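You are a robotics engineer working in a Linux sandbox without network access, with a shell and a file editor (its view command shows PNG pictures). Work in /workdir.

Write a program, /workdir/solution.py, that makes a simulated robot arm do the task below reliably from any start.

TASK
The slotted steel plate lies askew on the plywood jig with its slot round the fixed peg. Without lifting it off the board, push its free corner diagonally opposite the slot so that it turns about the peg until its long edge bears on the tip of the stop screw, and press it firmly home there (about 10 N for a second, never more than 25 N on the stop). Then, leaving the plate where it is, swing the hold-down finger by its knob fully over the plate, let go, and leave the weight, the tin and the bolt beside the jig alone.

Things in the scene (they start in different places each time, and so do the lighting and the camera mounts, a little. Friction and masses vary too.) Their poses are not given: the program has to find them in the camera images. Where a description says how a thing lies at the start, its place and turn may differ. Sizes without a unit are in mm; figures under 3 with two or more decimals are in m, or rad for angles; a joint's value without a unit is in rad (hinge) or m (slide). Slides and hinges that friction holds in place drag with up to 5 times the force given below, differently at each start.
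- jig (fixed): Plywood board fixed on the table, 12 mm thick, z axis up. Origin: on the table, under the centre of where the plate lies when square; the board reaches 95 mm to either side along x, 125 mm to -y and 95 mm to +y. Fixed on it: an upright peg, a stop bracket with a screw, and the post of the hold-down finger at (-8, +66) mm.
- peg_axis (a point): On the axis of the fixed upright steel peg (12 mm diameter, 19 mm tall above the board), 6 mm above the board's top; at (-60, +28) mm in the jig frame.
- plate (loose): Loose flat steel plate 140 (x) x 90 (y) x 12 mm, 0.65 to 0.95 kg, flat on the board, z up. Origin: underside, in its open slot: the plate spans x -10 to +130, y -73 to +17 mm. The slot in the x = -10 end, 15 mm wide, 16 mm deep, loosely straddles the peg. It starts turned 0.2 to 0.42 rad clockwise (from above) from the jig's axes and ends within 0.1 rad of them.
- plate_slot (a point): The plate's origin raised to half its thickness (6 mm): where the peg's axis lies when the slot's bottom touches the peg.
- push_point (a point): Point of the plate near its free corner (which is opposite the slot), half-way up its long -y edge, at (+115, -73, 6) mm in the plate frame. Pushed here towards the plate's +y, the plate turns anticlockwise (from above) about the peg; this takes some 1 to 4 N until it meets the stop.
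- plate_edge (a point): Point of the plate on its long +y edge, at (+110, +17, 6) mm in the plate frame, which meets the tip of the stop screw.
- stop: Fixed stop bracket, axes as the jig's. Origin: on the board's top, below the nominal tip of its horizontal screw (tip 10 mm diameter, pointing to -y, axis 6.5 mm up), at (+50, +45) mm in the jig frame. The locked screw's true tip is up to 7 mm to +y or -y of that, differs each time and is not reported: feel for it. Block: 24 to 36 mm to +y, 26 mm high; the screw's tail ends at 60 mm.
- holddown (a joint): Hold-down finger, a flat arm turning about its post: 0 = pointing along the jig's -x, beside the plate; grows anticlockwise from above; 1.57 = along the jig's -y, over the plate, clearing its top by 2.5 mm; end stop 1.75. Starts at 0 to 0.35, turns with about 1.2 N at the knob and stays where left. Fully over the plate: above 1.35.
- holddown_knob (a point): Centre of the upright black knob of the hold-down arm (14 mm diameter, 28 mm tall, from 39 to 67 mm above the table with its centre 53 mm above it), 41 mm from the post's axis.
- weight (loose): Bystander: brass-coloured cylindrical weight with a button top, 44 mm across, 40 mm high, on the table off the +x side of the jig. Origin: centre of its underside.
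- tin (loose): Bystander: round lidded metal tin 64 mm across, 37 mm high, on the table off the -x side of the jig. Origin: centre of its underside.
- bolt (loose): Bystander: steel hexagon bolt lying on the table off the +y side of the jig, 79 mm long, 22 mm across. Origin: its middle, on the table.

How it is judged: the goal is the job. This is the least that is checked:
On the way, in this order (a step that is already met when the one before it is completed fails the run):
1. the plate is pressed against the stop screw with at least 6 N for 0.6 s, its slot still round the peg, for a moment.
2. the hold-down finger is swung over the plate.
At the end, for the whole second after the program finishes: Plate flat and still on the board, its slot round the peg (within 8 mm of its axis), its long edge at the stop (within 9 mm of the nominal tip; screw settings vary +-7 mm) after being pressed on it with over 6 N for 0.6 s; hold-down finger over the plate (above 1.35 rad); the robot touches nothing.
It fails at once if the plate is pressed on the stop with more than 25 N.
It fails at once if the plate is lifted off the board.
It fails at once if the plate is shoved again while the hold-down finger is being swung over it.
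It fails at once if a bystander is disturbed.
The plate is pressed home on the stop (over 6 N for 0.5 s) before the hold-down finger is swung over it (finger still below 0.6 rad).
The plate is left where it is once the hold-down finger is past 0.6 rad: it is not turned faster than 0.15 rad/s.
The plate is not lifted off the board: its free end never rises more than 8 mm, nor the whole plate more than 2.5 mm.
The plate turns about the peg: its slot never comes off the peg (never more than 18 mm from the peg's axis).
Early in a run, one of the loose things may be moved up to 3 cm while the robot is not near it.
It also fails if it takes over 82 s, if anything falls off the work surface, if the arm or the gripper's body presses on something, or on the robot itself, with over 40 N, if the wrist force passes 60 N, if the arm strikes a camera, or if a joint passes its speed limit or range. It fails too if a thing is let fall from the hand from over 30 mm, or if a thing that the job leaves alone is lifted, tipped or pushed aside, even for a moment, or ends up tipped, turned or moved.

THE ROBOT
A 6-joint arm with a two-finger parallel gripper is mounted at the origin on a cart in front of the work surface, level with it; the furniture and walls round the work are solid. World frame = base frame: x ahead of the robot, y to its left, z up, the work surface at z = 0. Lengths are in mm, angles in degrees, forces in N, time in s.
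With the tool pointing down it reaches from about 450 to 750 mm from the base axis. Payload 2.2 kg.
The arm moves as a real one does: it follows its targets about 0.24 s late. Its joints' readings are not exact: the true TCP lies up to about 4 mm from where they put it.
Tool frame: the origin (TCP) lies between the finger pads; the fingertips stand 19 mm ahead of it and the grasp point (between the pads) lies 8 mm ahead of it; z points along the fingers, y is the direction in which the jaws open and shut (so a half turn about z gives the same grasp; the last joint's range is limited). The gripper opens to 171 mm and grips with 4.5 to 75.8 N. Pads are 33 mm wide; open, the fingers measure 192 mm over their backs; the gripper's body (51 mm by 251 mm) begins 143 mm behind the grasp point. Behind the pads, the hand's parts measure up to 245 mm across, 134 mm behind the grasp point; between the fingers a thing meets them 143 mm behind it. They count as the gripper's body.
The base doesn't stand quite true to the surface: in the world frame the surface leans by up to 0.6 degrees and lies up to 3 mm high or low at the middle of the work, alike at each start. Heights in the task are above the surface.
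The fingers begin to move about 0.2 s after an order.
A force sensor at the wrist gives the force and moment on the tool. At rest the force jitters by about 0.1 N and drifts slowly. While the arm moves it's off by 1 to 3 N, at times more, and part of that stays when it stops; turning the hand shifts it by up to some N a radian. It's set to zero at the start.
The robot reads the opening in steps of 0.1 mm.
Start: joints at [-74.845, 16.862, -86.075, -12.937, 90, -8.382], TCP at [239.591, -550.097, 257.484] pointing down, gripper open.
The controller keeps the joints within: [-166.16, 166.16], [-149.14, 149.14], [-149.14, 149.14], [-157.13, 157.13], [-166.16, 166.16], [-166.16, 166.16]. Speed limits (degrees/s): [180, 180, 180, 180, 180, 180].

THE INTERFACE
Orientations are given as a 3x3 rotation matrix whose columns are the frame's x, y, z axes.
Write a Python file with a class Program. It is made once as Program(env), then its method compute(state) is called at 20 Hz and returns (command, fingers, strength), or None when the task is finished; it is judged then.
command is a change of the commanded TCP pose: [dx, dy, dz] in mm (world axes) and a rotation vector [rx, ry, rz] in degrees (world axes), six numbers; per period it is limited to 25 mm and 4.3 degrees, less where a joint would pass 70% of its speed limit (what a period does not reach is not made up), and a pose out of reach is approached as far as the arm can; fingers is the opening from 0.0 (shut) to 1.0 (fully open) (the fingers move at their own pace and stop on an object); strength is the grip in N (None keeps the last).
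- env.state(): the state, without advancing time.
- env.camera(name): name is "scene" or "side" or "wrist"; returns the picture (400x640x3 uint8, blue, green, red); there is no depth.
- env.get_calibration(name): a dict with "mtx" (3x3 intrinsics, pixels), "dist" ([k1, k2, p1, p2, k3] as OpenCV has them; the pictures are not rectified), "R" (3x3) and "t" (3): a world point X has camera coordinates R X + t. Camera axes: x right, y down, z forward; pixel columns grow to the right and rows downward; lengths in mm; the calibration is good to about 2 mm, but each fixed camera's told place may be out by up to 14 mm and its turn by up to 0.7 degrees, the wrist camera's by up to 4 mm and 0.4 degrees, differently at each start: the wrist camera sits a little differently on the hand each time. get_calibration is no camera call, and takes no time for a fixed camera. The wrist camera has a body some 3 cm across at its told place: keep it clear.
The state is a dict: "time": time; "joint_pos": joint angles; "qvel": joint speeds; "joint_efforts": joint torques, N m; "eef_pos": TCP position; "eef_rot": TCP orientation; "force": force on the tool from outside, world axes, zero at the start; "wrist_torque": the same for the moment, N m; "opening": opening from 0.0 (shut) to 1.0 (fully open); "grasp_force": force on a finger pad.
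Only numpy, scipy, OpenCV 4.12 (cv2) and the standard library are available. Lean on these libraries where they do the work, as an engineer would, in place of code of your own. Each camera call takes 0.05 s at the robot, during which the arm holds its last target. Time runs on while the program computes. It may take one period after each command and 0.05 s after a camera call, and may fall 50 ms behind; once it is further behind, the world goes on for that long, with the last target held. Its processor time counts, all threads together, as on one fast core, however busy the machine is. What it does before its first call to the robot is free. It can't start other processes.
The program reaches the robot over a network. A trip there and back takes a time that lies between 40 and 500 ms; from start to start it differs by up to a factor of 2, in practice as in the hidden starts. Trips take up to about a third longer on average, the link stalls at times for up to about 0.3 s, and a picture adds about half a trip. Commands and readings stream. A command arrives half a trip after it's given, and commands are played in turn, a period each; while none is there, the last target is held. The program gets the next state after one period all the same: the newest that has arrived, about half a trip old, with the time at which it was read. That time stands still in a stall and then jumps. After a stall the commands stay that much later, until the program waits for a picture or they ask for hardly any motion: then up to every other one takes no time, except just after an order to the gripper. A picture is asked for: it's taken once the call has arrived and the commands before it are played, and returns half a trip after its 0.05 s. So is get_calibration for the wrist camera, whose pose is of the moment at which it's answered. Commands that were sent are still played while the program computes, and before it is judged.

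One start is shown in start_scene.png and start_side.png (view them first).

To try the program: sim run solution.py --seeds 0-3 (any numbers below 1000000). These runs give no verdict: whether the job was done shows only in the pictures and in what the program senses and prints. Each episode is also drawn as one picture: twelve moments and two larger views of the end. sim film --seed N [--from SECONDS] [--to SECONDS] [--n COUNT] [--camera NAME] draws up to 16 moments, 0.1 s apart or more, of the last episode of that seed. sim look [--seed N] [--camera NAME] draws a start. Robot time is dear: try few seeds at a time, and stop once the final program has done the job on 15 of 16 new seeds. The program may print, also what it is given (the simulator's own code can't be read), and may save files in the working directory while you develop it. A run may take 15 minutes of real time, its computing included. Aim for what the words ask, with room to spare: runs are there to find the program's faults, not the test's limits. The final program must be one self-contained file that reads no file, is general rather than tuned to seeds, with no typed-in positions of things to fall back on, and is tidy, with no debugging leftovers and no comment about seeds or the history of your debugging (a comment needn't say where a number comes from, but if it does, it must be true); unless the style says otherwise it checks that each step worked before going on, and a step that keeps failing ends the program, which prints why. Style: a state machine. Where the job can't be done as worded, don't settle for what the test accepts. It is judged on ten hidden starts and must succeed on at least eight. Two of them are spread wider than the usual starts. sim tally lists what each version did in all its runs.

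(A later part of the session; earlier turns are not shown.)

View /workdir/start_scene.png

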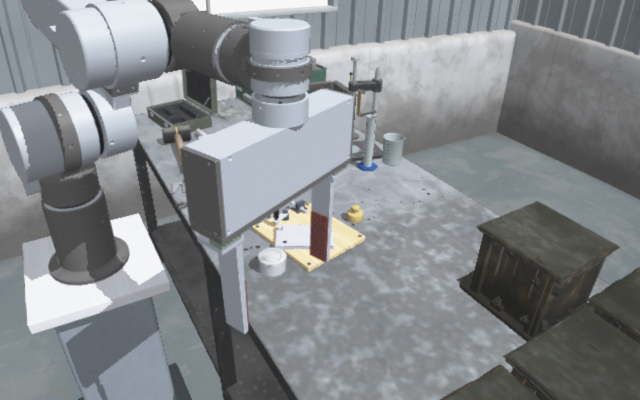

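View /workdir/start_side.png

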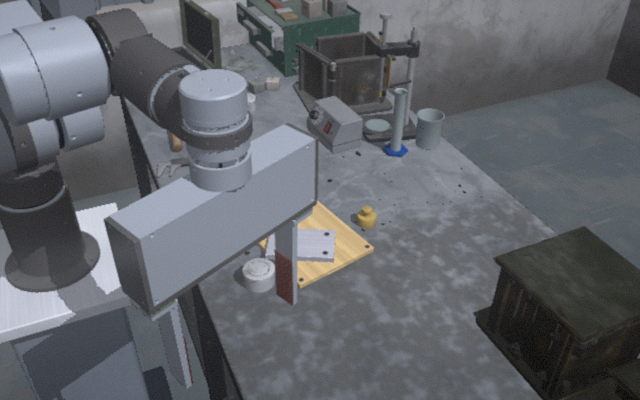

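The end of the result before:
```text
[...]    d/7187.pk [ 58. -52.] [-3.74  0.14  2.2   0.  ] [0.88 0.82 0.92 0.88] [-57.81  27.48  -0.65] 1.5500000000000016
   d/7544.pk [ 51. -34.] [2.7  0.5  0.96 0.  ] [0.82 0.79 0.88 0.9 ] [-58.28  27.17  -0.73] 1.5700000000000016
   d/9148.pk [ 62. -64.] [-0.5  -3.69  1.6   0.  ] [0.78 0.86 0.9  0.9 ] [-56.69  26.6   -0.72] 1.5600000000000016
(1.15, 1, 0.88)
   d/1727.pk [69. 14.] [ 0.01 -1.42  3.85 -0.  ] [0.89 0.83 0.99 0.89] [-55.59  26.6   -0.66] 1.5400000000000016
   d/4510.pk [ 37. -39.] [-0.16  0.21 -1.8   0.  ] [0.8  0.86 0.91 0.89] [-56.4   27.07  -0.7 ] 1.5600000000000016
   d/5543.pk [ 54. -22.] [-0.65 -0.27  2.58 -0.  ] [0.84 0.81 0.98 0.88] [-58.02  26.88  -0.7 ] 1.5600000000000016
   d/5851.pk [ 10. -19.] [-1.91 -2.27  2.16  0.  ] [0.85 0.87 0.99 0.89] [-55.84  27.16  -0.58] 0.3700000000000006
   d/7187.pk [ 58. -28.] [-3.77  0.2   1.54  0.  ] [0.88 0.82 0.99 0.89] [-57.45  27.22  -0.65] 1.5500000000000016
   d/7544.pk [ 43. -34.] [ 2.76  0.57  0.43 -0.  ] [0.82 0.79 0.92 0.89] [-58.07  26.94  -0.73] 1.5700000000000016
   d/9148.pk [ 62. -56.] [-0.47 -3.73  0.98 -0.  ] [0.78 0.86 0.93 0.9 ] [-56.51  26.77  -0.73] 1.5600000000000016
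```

```bash
cd /workdir; sim run solution.py --seeds 100-107 | grep -vE '^ +[0-9.]+ s  |printed'
```

```text
seed 100: ran (53.59 s, 0.11 s of it while the program computed)
  peaks (forces smoothed over 0.04 s; joint_speed as a share of its limit): {'wrist_N': 12.01, 'joint_speed': 0.46}
    pressed with about 10.0 N
    slot 0.7 mm from the peg, edge -2.9 mm from the nominal tip
    hold-down finger at 1.55 rad
    plate 0.1 mm from where it was left
    done
seed 101: ran (51.82 s, 0.1 s of it while the program computed)
  peaks (forces smoothed over 0.04 s; joint_speed as a share of its limit): {'wrist_N': 11.75, 'joint_speed': 0.46}
    pressed with about 10.3 N
    slot 0.5 mm from the peg, edge -6.7 mm from the nominal tip
    hold-down finger at 1.56 rad
    plate 0.2 mm from where it was left
    done
seed 102: ran (48.78 s, 0.09 s of it while the program computed)
  peaks (forces smoothed over 0.04 s; joint_speed as a share of its limit): {'wrist_N': 14.0, 'joint_speed': 0.46}
    pressed with about 10.4 N
    slot 0.4 mm from the peg, edge -7.4 mm from the nominal tip
    hold-down finger at 1.54 rad
    plate 0.2 mm from where it was left
    done
seed 103: ran (54.09 s, 0.1 s of it while the program computed)
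  peaks (forces smoothed over 0.04 s; joint_speed as a share of its limit): {'wrist_N': 13.5, 'joint_speed': 0.47}
    pressed with about 9.8 N
    slot 0.5 mm from the peg, edge -2.8 mm from the nominal tip
    hold-down finger at 1.54 rad
    plate 0.1 mm from where it was left
    done
seed 104: ran (55.39 s, 0.09 s of it while the program computed)
  peaks (forces smoothed over 0.04 s; joint_speed as a share of its limit): {'wrist_N': 14.77, 'joint_speed': 0.47}
    pressed with about 10.1 N
    slot 1.0 mm from the peg, edge -2.0 mm from the nominal tip
    hold-down finger at 1.54 rad
    plate 0.1 mm from where it was left
    done
seed 105: ran (54.59 s, 0.09 s of it while the program computed)
  peaks (forces smoothed over 0.04 s; joint_speed as a share of its limit): {'wrist_N': 13.69, 'joint_speed': 0.46}
    pressed with about 10.3 N
    slot 0.8 mm from the peg, edge -1.7 mm from the nominal tip
    hold-down finger at 1.55 rad
    plate 0.1 mm from where it was left
    done
seed 106: ran (60.5 s, 0.09 s of it while the program computed)
  peaks (forces smoothed over 0.04 s; joint_speed as a share of its limit): {'wrist_N': 12.85, 'joint_speed': 0.46}
    pressed with about 9.6 N
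    slot 1.1 mm from the peg, edge +2.3 mm from the nominal tip
    hold-down finger at 1.55 rad
    plate 0.2 mm from where it was left
    done
seed 107: ran (56.38 s, 0.1 s of it while the program computed)
  peaks (forces smoothed over 0.04 s; joint_speed as a share of its limit): {'wrist_N': 11.14, 'joint_speed': 0.46}
    pressed with about 10.0 N
    slot 1.6 mm from the peg, edge +4.6 mm from the nominal tip
    hold-down finger at 1.55 rad
    plate 0.1 mm from where it was left
    done
seed 100 drawn, picture: /workdir/pics/film_19_100.png
seed 101 drawn, picture: /workdir/pics/film_19_101.png
seed 102 drawn, picture: /workdir/pics/film_19_102.png
seed 103 drawn, picture: /workdir/pics/film_19_103.png
seed 104 drawn, picture: /workdir/pics/film_19_104.png
seed 105 drawn, picture: /workdir/pics/film_19_105.png
seed 106 drawn, picture: /workdir/pics/film_19_106.png
seed 107 drawn, picture: /workdir/pics/film_19_107.png
8 run
```

```bash
cd /workdir; sim run solution.py --seeds 108-115 | grep -vE '^ +[0-9.]+ s  |printed'; python3 -c "
import cv2,glob,numpy as np
ims=[cv2.imread(glob.glob(f'pics/film_*_{s}.png')[0])[675:1005,90:520] for s in range(100,116)]
cv2.imwrite('v.png',np.vstack([np.hstack(ims[i:i+4]) for i in range(0,16,4)]))"; sim tally
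```

View /workdir/v.png

```bash
cd /workdir; sed -n '1,62p;205,600p' solution.py
```

```text
seed 108: ran (53.37 s, 0.1 s of it while the program computed)
  peaks (forces smoothed over 0.04 s; joint_speed as a share of its limit): {'wrist_N': 12.08, 'joint_speed': 0.46}
    pressed with about 10.4 N
    slot 0.9 mm from the peg, edge +0.7 mm from the nominal tip
    hold-down finger at 1.55 rad
    plate 0.2 mm from where it was left
    done
seed 109: ran (57.66 s, 0.09 s of it while the program computed)
  peaks (forces smoothed over 0.04 s; joint_speed as a share of its limit): {'wrist_N': 13.11, 'joint_speed': 0.46}
    pressed with about 10.2 N
    slot 0.4 mm from the peg, edge -0.6 mm from the nominal tip
    hold-down finger at 1.55 rad
    plate 0.2 mm from where it was left
    done
seed 110: ran (63.33 s, 0.1 s of it while the program computed)
  peaks (forces smoothed over 0.04 s; joint_speed as a share of its limit): {'wrist_N': 12.56, 'joint_speed': 0.46}
    pressed with about 10.4 N
    slot 1.0 mm from the peg, edge +5.4 mm from the nominal tip
    hold-down finger at 1.55 rad
    plate 0.2 mm from where it was left
    done
seed 111: ran (60.75 s, 0.09 s of it while the program computed)
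  peaks (forces smoothed over 0.04 s; joint_speed as a share of its limit): {'wrist_N': 11.71, 'joint_speed': 0.46}
    pressed with about 10.3 N
    slot 0.8 mm from the peg, edge +3.5 mm from the nominal tip
    hold-down finger at 1.57 rad
    plate 0.2 mm from where it was left
    done
seed 112: ran (60.48 s, 0.1 s of it while the program computed)
  peaks (forces smoothed over 0.04 s; joint_speed as a share of its limit): {'wrist_N': 14.49, 'joint_speed': 0.47}
    pressed with about 10.7 N
    slot 1.2 mm from the peg, edge +2.3 mm from the nominal tip
    hold-down finger at 1.54 rad
    plate 0.1 mm from where it was left
    done
seed 113: ran (61.69 s, 0.09 s of it while the program computed)
  peaks (forces smoothed over 0.04 s; joint_speed as a share of its limit): {'wrist_N': 12.13, 'joint_speed': 0.47}
    pressed with about 9.6 N
    slot 0.7 mm from the peg, edge +6.1 mm from the nominal tip
    hold-down finger at 1.55 rad
    plate 0.1 mm from where it was left
    done
seed 114: ran (51.8 s, 0.11 s of it while the program computed)
  peaks (forces smoothed over 0.04 s; joint_speed as a share of its limit): {'wrist_N': 10.03, 'joint_speed': 0.46}
    pressed with about 9.7 N
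    slot 0.2 mm from the peg, edge -5.8 mm from the nominal tip
    hold-down finger at 1.54 rad
    plate 0.1 mm from where it was left
    done
seed 115: ran (58.04 s, 0.09 s of it while the program computed)
  peaks (forces smoothed over 0.04 s; joint_speed as a share of its limit): {'wrist_N': 11.27, 'joint_speed': 0.46}
    pressed with about 9.6 N
    slot 1.0 mm from the peg, edge +3.6 mm from the nominal tip
    hold-down finger at 1.54 rad
    plate 0.1 mm from where it was left
    done
seed 108 drawn, picture: /workdir/pics/film_27_108.png
seed 109 drawn, picture: /workdir/pics/film_27_109.png
seed 110 drawn, picture: /workdir/pics/film_27_110.png
seed 111 drawn, picture: /workdir/pics/film_27_111.png
seed 112 drawn, picture: /workdir/pics/film_27_112.png
seed 113 drawn, picture: /workdir/pics/film_27_113.png
seed 114 drawn, picture: /workdir/pics/film_27_114.png
seed 115 drawn, picture: /workdir/pics/film_27_115.png
8 run
version 1, p0.py: 1 runs, on seeds 0; peak wrist force 0 N, highest fall 0 mm, largest shift of a thing to be left alone 0 mm
version 2, p1.py: 3 runs, on seeds 0-2; peak wrist force 1 N, highest fall 0 mm, largest shift of a thing to be left alone 0 mm
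version 3, dev.py: 1 runs, on seeds 0; peak wrist force 16 N, highest fall 0 mm, largest shift of a thing to be left alone 0 mm
version 4, dev.py: 2 runs, on seeds 1-2; peak wrist force 30 N, highest fall 0 mm, largest shift of a thing to be left alone 0 mm
version 5, dev.py: 4 runs, on seeds 3-6; peak wrist force 12 N, highest fall 0 mm, largest shift of a thing to be left alone 0 mm
version 6, solution.py as it stands: 16 runs, on seeds 100-115; peak wrist force 15 N, highest fall 0 mm, largest shift of a thing to be left alone 0 mm
```

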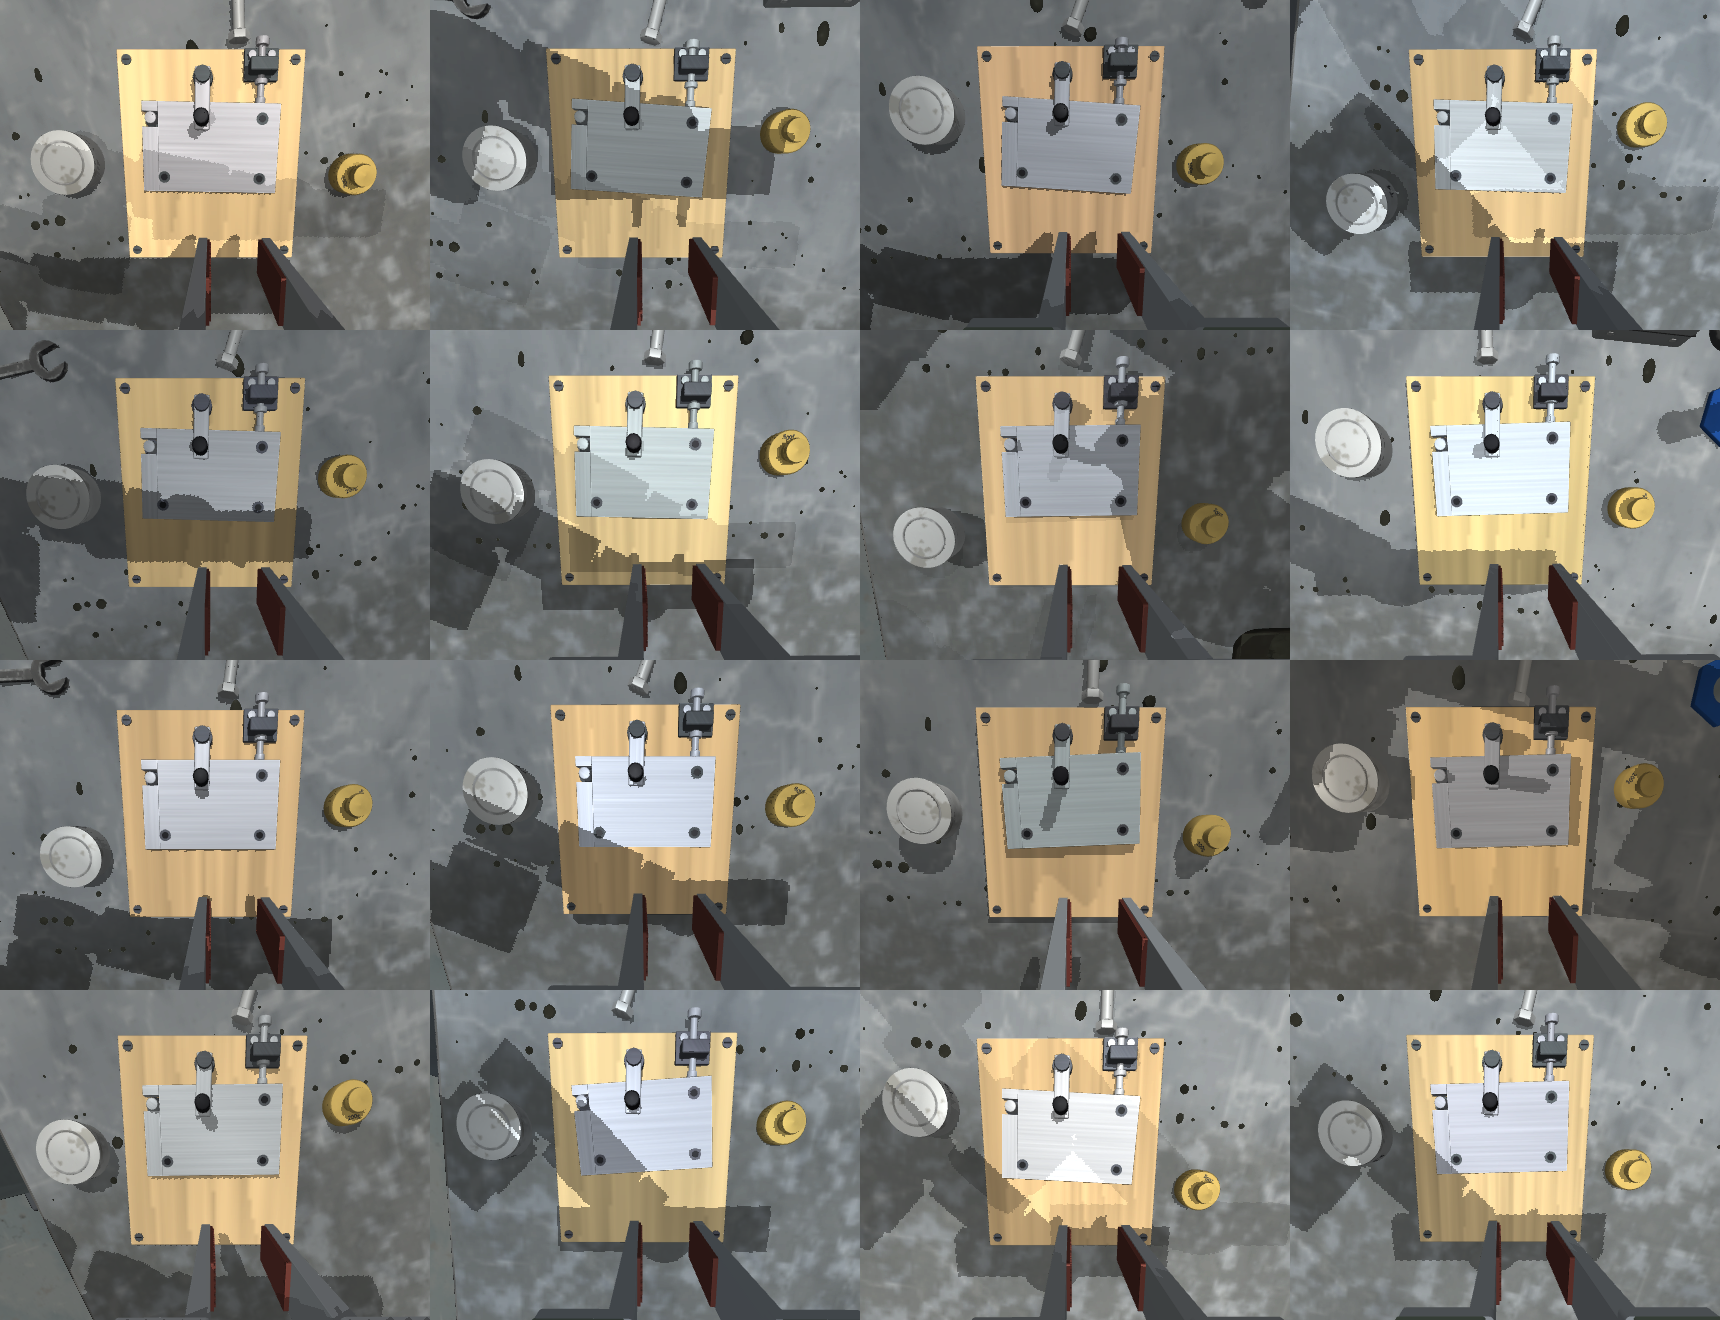

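```text
"""Turn the slotted plate about its peg onto the stop screw, press it home, swing the hold-down over it.

Lengths are in mm, angles in rad, forces in N. The jig, the plate and the knob are found in the
pictures; the board's height and the stop screw are found by touch.
"""
import cv2
import numpy as np
from scipy.ndimage import gaussian_filter1d, map_coordinates
from scipy.optimize import least_squares
from scipy.spatial.transform import Rotation

# Shapes, in the jig's frame and the plate's frame. Rectangles are (x0, x1, y0, y1).
BOARD = (-95.0, 95.0, -125.0, 95.0)
BOARD_MIDDLE = np.array([0.0, -15.0])
BOARD_TOP = 12.0
PEG = np.array([-60.0, 28.0])
STOP_TIP = np.array([50.0, 45.0])
STOP_PLAY = 7.0
STOP_BLOCK = (42.0, 58.0, 69.0, 81.0)
POST = np.array([-8.0, 66.0])
PLATE = (-10.0, 130.0, -73.0, 17.0)
PLATE_TOP = 24.0
PUSH_POINT = np.array([115.0, -73.0])
PLATE_EDGE = np.array([110.0, 17.0])
KNOB_ARM = 41.0
KNOB_RADIUS = 7.0
KNOB_BOTTOM, KNOB_TOP = 39.0, 67.0

# The robot.
PERIOD = 0.05
FINGERTIP = 19.0                            # ahead of the TCP
FINGER_CORNER = np.array([16.5, 10.5])      # of the shut fingers, seen from above: ahead, to the left
FULL_OPENING = 171.0
CAMERA_OFFSET = np.array([78.0, 21.0])      # of the wrist camera, seen from above: ahead, to the left
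WRIST_TURN_LIMIT = np.radians(140)          # of the hand's yaw from straight out, short of the last joint's limit
# Force control, in mm/s per N: the arm is much stiffer towards its base than round it.
GAIN_RADIAL, GAIN_SIDEWAYS = 0.08, 0.55

# The plan.
SURVEY_HEIGHT = 220.0       # of the TCP
SURVEY_REACH = (520.0, 680.0)   # of the camera, from the base's axis
LOOK_HEIGHT = 115.0         # of the TCP
PUSH_YAW = np.radians(30)   # of the hand in the jig's frame: one corner of the fingers meets the plate
PUSH_CLEARANCE = 4.0        # of the fingertips above the board
STAND_OFF = 10.0            # of the fingers from the plate as they come down
STOP_MARGIN = 4.0           # the quick turn ends this far short of the longest screw setting
TURN_SPEED, FEEL_SPEED, TOUCH_SPEED = 18.0, 1.6, 1.4    # mm/s
TOUCH_FORCE = 3.0
CONTACT_FORCE = 6.0         # more than it takes to turn the plate
SEAT_FORCE = 2.5            # towards the peg, to keep the slot's bottom on it
PRESS_FORCE = 10.0
PRESS_TIME = 1.2            # s
KNOB_TIP_HEIGHT = 47.0      # of the fingertips, above the finger's arm and the bystanders
KNOB_OPENING = 40.0
KNOB_GRIP = 8.0
KNOB_GOAL, KNOB_ENOUGH = 1.57, 1.43
TRIES = 3


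# ---------------------------------------------------------------- geometry

def rot2(angle):
        local = patch @ rot2(yaw) + BOARD_MIDDLE
        template = 2.0 * inside(local, BOARD) - inside(local, BOARD, 20) - 0.7 * inside(local, BOARD, -25)
        _, score, _, (col, row) = cv2.minMaxLoc(cv2.matchTemplate(wood, template.astype(np.float32), cv2.TM_CCORR))
        matches.append((score, yaw, places[row + half, col + half]))
    _, yaw, middle = max(matches, key=lambda m: m[0])

    def likeness(jig):
        block = jig_to_world(jig, at_height(grid(STOP_BLOCK, 4.0), PLATE_TOP))
        return search_plate(view, jig)[1] - 0.3 * view.sample(view.wood, block).mean()

    turns = wrap(yaw + np.arange(4) * np.pi / 2)
    return max((np.r_[middle - rot2(a) @ BOARD_MIDDLE, 0, a, 0, 0] for a in turns), key=likeness)


def fit_jig(view, guess):
    """Pose of the jig from the board's outline, and the share of the outline that was seen."""
    points, normals = outline(BOARD, 5.0)
    eye = rot2(-guess[3]) @ (view.eye[:2] - guess[:2])
    # Where a side face is in view, the outline is that face's lower edge.
    z = np.where(np.sum((eye - points) * normals, axis=1) > 0, 0.0, BOARD_TOP)
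    edge, beyond = at_height(points, z), at_height(points + normals, z)
    return fit_outline(view, lambda p: (jig_to_world(p, edge), jig_to_world(p, beyond)),
                       np.r_[guess[:4], 0, 0], np.array([20, 20, 8, 0.1, 0.01, 0.01]), True)


def fit_plate(view, jig):
    """Pose of the plate in the jig's frame, and the share of its outline that was seen."""
    guess = np.r_[PEG, search_plate(view, jig)[0]]
    points, normals = outline(PLATE, 4.0)
    on_board = inside(plate_to_jig(guess, points), BOARD, -8)
    points, normals = points[on_board], normals[on_board]
    eye = rot2(-guess[2]) @ (rot2(-jig[3]) @ (view.eye[:2] - jig[:2]) - PEG)
    z = np.where(np.sum((eye - points) * normals, axis=1) > 0, BOARD_TOP, PLATE_TOP)

    def model(p):
        return [jig_to_world(jig, at_height(plate_to_jig(p, q), z)) for q in (points, points + normals)]

    return fit_outline(view, model, guess, np.array([10, 10, 0.2]), False)


def find_knob(view, jig):
    """Angle of the hold-down finger from its black knob, or None."""
    disc = grid((-6, 6, -6, 6), 2.0).reshape(-1, 2)
    disc = disc[np.linalg.norm(disc, axis=1) < KNOB_RADIUS - 0.5]
    body = np.concatenate([at_height(disc, z) for z in np.linspace(KNOB_BOTTOM + 4, KNOB_TOP, 4)])
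    angles = np.arange(-0.3, 1.95, 0.01)
    places = at_height([knob_place(a) for a in angles], 0.0)
    grey = view.sample(view.grey, jig_to_world(jig, places[:, None] + body), 255.0).mean(axis=1)
    grey = gaussian_filter1d(grey, 2.0)
    angle = angles[grey.argmin()]
    return angle if grey.min() < 0.85 * grey[np.abs(angles - angle) > 0.4].min() else None


# ---------------------------------------------------------------- the state machine

class StepFailed(Exception):
    """A step did not work; the machine goes on at state `resume`, or ends if there is none."""

    def __init__(self, why, resume=None):
        super().__init__(why)
        self.resume = resume


def pointing_down(yaw):
    c, s = np.cos(yaw), np.sin(yaw)
    return np.array([[c, s, 0], [s, -c, 0], [0, 0, -1.0]])


class Program:
    """Each state is a generator that yields one command a period and returns the next state."""

    def __init__(self, env):
        self.env = env
        self.state = env.state()
        self.pos = np.array(self.state["eef_pos"], float)
        self.rot = np.array(self.state["eef_rot"], float)
        self.yaw = bearing(self.rot[:, 0])
        self.fingers, self.strength = 0.0, 40.0
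        self.forces = [np.array(self.state["force"], float)]
        self.fresh = True       # whether the state is newer than the last one; not so while the link stalls
        self.retrying = False
        self.rough = None       # the board's place as the fixed cameras see it
        self.jig = None
        self.plate = None
        self.knob = None        # angle of the hold-down finger
        self.rest = None        # force reading with the fingers free
        self.friction = 0.0     # what turning the plate takes, as a force at the stop
        self.machine = self.run(self.spot)

    def compute(self, state):
        self.fresh = state["time"] > self.state["time"]
        self.state = state
        if self.fresh:
            self.forces.append(np.array(state["force"], float))
        command = next(self.machine, None)
        return None if command is None else (command, self.fingers, self.strength)

    def run(self, step):
        failures = {}
        while step is not None:
            print(f"{self.state['time']:5.1f} s  {step.__name__}")
            try:
                step = yield from step()
                self.retrying = False
            except StepFailed as failure:
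                name = step.__name__
                failures[name] = failures.get(name, 0) + 1
                print(f"{name} failed: {failure}")
                if failure.resume is None or failures[name] >= TRIES:
                    print(f"giving up at {name}: {failure}")
                    yield from self.rise()
                    return
                step, self.retrying = failure.resume, True
        print("done")

    # ------------------------------------------------------------ motion

    def command(self, pos, yaw=None):
        """The command that takes the target to pos, pointing down at yaw."""
        self.yaw = self.yaw if yaw is None else yaw
        rot = pointing_down(self.yaw)
        turn = Rotation.from_matrix(rot @ self.rot.T).as_rotvec(degrees=True)
        shift = pos - self.pos
        self.pos, self.rot = np.array(pos, float), rot
        return np.r_[shift, turn]

    def follow(self, path, seconds):
        """Run along path(u) -> (pos, yaw), u from 0 to 1, with eased ends."""
        count = max(int(np.ceil(seconds / PERIOD)), 4)
        speed = np.minimum(1, 4 * np.minimum(np.arange(1, count + 1), np.arange(count, 0, -1)) / count)
        for u in np.cumsum(speed) / speed.sum():
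            yield self.command(*path(u))

    def glide(self, pos, yaw=None, speed=180.0):
        start, start_yaw = self.pos, self.yaw
        turn = 0.0 if yaw is None else yaw - start_yaw
        seconds = max(np.linalg.norm(pos - start) / speed, abs(turn) / np.radians(58), 0.4)
        yield from self.follow(lambda u: (start + u * (pos - start), start_yaw + u * turn), seconds)

    def creep(self, velocity):
        """One period's motion by feel; none while there is no new reading."""
        return self.command(self.pos + np.asarray(velocity) * PERIOD * self.fresh)

    def hold(self, seconds):
        end = self.state["time"] + seconds
        while self.state["time"] < end:
            yield np.zeros(6)

    def settle(self, seconds=0.45):
        """Wait until the readings show the arm at rest after all commands sent so far."""
        yield np.zeros(6)
        self.env.get_calibration("wrist")       # answered only once the queued commands are played
        self.state = self.env.state()
        yield from self.hold(seconds)
        end = self.state["time"] + 1.0
        while np.abs(self.state["qvel"]).max() > 0.5 and self.state["time"] < end:
            yield np.zeros(6)

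    def rise(self):
        if self.pos[2] < LOOK_HEIGHT:
            yield from self.glide(np.r_[self.pos[:2], LOOK_HEIGHT], speed=100.0)

    def move_fingers(self, opening, strength):
        """Order an opening and return the one at which the fingers come to rest."""
        self.fingers, self.strength = opening / FULL_OPENING, strength
        yield from self.settle()
        last = np.inf
        while abs(self.state["opening"] - last) * FULL_OPENING > 0.25:
            last = self.state["opening"]
            yield from self.hold(0.15)
        return last * FULL_OPENING

    # ------------------------------------------------------------ sensing

    def force(self, count=2):
        return np.mean(self.forces[-count:], axis=0)

    def view(self, name):
        return View(self.env.camera(name), self.env.get_calibration(name))

    def place(self, xy, z):
        """World position of a point of the jig's frame."""
        return jig_to_world(self.jig, at_height(xy, z))

    def look_from(self, spot, yaw, height=LOOK_HEIGHT):
        """Bring the wrist camera above spot and return its view."""
        yield from self.rise()
        yield from self.glide(np.r_[spot - rot2(yaw) @ CAMERA_OFFSET, height], yaw)
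        yield from self.settle()
        self.pos = np.array(self.state["eef_pos"], float)
        self.rot = np.array(self.state["eef_rot"], float)
        return self.view("wrist")

    def inspect(self, yaw, resume):
        """Look down on the jig; return the view and the jig's pose as that view has it."""
        if self.retrying:
            yaw -= 0.5      # the hand's shadow then falls elsewhere
        view = yield from self.look_from(self.place(BOARD_MIDDLE, 0.0)[:2], yaw)
        jig, seen = fit_jig(view, self.jig)
        if seen < 0.45:
            raise StepFailed("the board's outline was not found", resume)
        return view, jig

    def hand_in_jig(self):
        return rot2(-self.jig[3]) @ (self.state["eef_pos"][:2] - self.jig[:2])

    # ------------------------------------------------------------ pushing the plate

    def pusher(self, plate, clearance=PUSH_CLEARANCE):
        """TCP position that puts the fingers' leading corner at the push point of a plate so placed."""
        corner = plate_to_jig(plate, PUSH_POINT)
        return self.place(corner - rot2(PUSH_YAW) @ FINGER_CORNER, BOARD_TOP + clearance + FINGERTIP)

    def behind_plate(self):
        return self.plate - [0, 0, STAND_OFF / PUSH_POINT[0]]

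    def lever(self):
        """From the peg to the fingers' leading corner, in the jig's frame."""
        return self.hand_in_jig() + rot2(PUSH_YAW) @ FINGER_CORNER - PEG

    def push(self):
        """Force of the fingers on the plate, in the jig's frame."""
        return rot2(-self.jig[3]) @ (self.rest - self.force())[:2]

    def drive(self):
        """The push's moment about the peg, as the force it comes to at the stop."""
        lever, push = self.lever(), self.push()
        return (lever[0] * push[1] - lever[1] * push[0]) / PLATE_EDGE[0]

    def back_off(self):
        """Take the load off the arm and get clear of the plate, so that rising cannot lift it."""
        yield from self.glide(np.r_[self.state["eef_pos"][:2], self.pos[2]], speed=12.0)
        yield from self.glide(self.pos - np.r_[14.0 * heading(self.jig[3] + np.pi / 2), 0], speed=20.0)
        yield from self.settle(0.3)

    # ------------------------------------------------------------ states

    def spot(self):
        """Find the board roughly with the fixed cameras."""
        yield from self.hold(0.1)
        self.rough = spot_board([self.view("scene"), self.view("side")])
        if self.rough is None:
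            swing = 0.5
            yield from self.glide(np.r_[rot2(swing) @ self.pos[:2], self.pos[2]], self.yaw + swing)
            yield from self.settle()
            raise StepFailed("no plywood in sight", self.spot)
        return self.survey

    def survey(self):
        """Find the jig from high above, with the wrist camera."""
        direction = bearing(self.rough)
        spot = np.clip(np.linalg.norm(self.rough), *SURVEY_REACH) * heading(direction)
        view = yield from self.look_from(spot, direction - np.radians(70), SURVEY_HEIGHT)
        self.jig, seen = fit_jig(view, search_jig(view, self.rough))
        if seen < 0.4:
            raise StepFailed("the board's outline was not found", self.spot)
        return self.measure

    def measure(self):
        """Measure the jig with the hand turned two ways, which cancels the camera's offset on the hand."""
        jigs, yaws = [], []
        for turn in np.radians([-70, 60]):
            view, jig = yield from self.inspect(bearing(self.jig) + turn, self.spot)
            jigs.append(jig)
            yaws.append(self.yaw)
        offset = np.linalg.solve(rot2(yaws[0]) - rot2(yaws[1]), jigs[0][:2] - jigs[1][:2])
        self.jig = np.mean(jigs, axis=0)
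        self.jig[:2] = jigs[1][:2] - rot2(yaws[1]) @ offset
        self.plate, seen = fit_plate(view, jig)
        if seen < 0.5 or np.linalg.norm(offset) > 12:
            raise StepFailed("the pictures do not fit the jig and the plate", self.spot)
        return self.approach

    def approach(self):
        """Hover behind the push point and make sure that the plate still lies where it was seen."""
        expected = self.pusher(self.behind_plate())
        yield from self.rise()
        self.fingers, self.strength = 0.0, 40.0
        yield from self.glide(np.r_[expected[:2], LOOK_HEIGHT], self.jig[3] + PUSH_YAW)
        yield from self.settle()
        view = self.view("wrist")
        plate, seen = fit_plate(view, fit_jig(view, self.jig)[0])
        if seen < 0.4 or np.linalg.norm(self.pusher(plate) - self.pusher(self.plate)) > 4:
            raise StepFailed("the plate is not where it was seen", self.measure)
        if np.linalg.norm(self.plate[:2] - PEG) > 16:
            raise StepFailed("the plate's slot is not round the peg")
        return self.touch_board

    def touch_board(self):
        """Feel the board's height just behind the push point."""
        board = self.pusher(self.behind_plate(), 0.0)
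        yield from self.glide(board + [0, 0, 6.5], speed=70.0)
        yield from self.settle()
        rest = self.force(3)
        while (self.force() - rest)[2] < TOUCH_FORCE:
            if self.pos[2] < board[2] - 10:
                raise StepFailed("the board was not felt", self.measure)
            yield self.creep([0, 0, -TOUCH_SPEED])
        self.jig[2] += self.state["eef_pos"][2] - board[2]
        yield self.command(self.pusher(self.behind_plate(), PUSH_CLEARANCE / 2))
        yield from self.glide(self.pusher(self.behind_plate()))
        yield from self.settle()
        self.rest = self.force(4)
        return self.turn_plate

    def turn_plate(self):
        """Push the plate round the peg to just short of the stop, drawing its slot onto the peg."""
        first, touch = self.behind_plate()[2], self.plate[2]
        last = max(-(STOP_PLAY + STOP_MARGIN) / PLATE_EDGE[0], touch - STOP_MARGIN / PLATE_EDGE[0])

        def path(u):
            turn = first + u * (last - first)
            seated = np.clip((turn - touch) / max(last - touch, 0.1), 0, 1)
            return self.pusher(np.r_[self.plate[:2] + seated * (PEG - self.plate[:2]), turn]), None

        for command in self.follow(path, abs(last - first) * np.linalg.norm(PUSH_POINT) / TURN_SPEED):
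            yield command
            if self.drive() > PRESS_FORCE:
                yield from self.back_off()
                raise StepFailed("the plate does not turn freely", self.measure)
        yield from self.settle(0.3)
        view = self.view("wrist")
        plate, seen = fit_plate(view, fit_jig(view, self.jig)[0])
        if seen > 0.4 and plate[2] < last - 0.08:
            yield from self.back_off()
            raise StepFailed("the plate did not follow the fingers", self.measure)
        return self.feel_stop

    def feel_stop(self):
        """Creep on round the peg until the stop screw is felt."""
        drives = []
        while self.drive() < CONTACT_FORCE:
            lever = self.lever()
            if lever[1] > PUSH_POINT[1] + STOP_PLAY + 8:
                yield from self.back_off()
                raise StepFailed("the stop was not felt", self.measure)
            outward = lever / np.linalg.norm(lever)
            seating = GAIN_RADIAL * (SEAT_FORCE + self.push() @ outward)
            velocity = FEEL_SPEED * rot2(np.pi / 2) @ outward - seating * outward
            drives.append(self.drive())
            yield self.creep(np.r_[rot2(self.jig[3]) @ velocity, 0])
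        self.friction = np.clip(np.median(drives or [0.0]), 1.0, 4.0)
        return self.press

    def press(self):
        """Press the plate home, square to its edge, and hold the force."""
        # At rest the board's friction may take anything from none to all of its share: allow for half.
        goal = PRESS_FORCE + self.friction / 2
        polar = rot2(bearing(self.pos))
        gain = polar @ np.diag([GAIN_RADIAL, GAIN_SIDEWAYS]) @ polar.T
        start = since = self.state["time"]
        while self.state["time"] - since < PRESS_TIME:
            if abs(self.drive() - goal) > 1.2:
                since = self.state["time"]
            if since - start > 12:
                yield from self.back_off()
                raise StepFailed("the pressing force did not settle", self.measure)
            lever, along = self.lever(), -1.0
            wanted = np.array([along, (goal * PLATE_EDGE[0] + lever[1] * along) / lever[0]])
            velocity = gain @ rot2(self.jig[3]) @ (wanted - self.push())
            yield self.creep(np.r_[velocity / max(1, np.linalg.norm(velocity) / 3.0), 0])
        print(f"pressed with about {self.drive() - self.friction / 2:.1f} N")
        yield from self.back_off()
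        return self.check_plate

    def check_plate(self):
        """See that the plate lies home, and find the knob."""
        view, jig = yield from self.inspect(self.yaw, self.check_plate)
        self.plate, seen = fit_plate(view, jig)
        self.knob = find_knob(view, jig)
        if seen < 0.4 or self.knob is None:
            raise StepFailed("the plate or the knob was not found", self.check_plate)
        slot = np.linalg.norm(self.plate[:2] - PEG)
        edge = plate_to_jig(self.plate, PLATE_EDGE)[1] - STOP_TIP[1]
        print(f"slot {slot:.1f} mm from the peg, edge {edge:+.1f} mm from the nominal tip")
        if slot > 6 or abs(edge) > STOP_PLAY + 2:
            raise StepFailed("the plate is not home", self.approach)
        return self.grip_knob

    def at_knob(self, angle):
        """TCP position and yaw for holding the knob, the jaws shutting along its way."""
        pos = self.place(knob_place(angle), KNOB_TIP_HEIGHT + FINGERTIP)
        spare = bearing(self.jig) + WRIST_TURN_LIMIT - (self.jig[3] + KNOB_GOAL)
        return pos, self.jig[3] + angle + min(spare, 0.0)

    def grip_knob(self):
        """Come down round the knob and take it lightly."""
        pos, yaw = self.at_knob(self.knob)
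        self.fingers = KNOB_OPENING / FULL_OPENING
        yield from self.glide(np.r_[pos[:2], LOOK_HEIGHT - 15], yaw)
        opening = yield from self.move_fingers(KNOB_OPENING, KNOB_GRIP)
        if opening < KNOB_OPENING - 5:
            raise StepFailed("the fingers did not open", self.check_finger)
        rest = self.force(3)
        for command in self.glide(pos, speed=25.0):
            yield command
```

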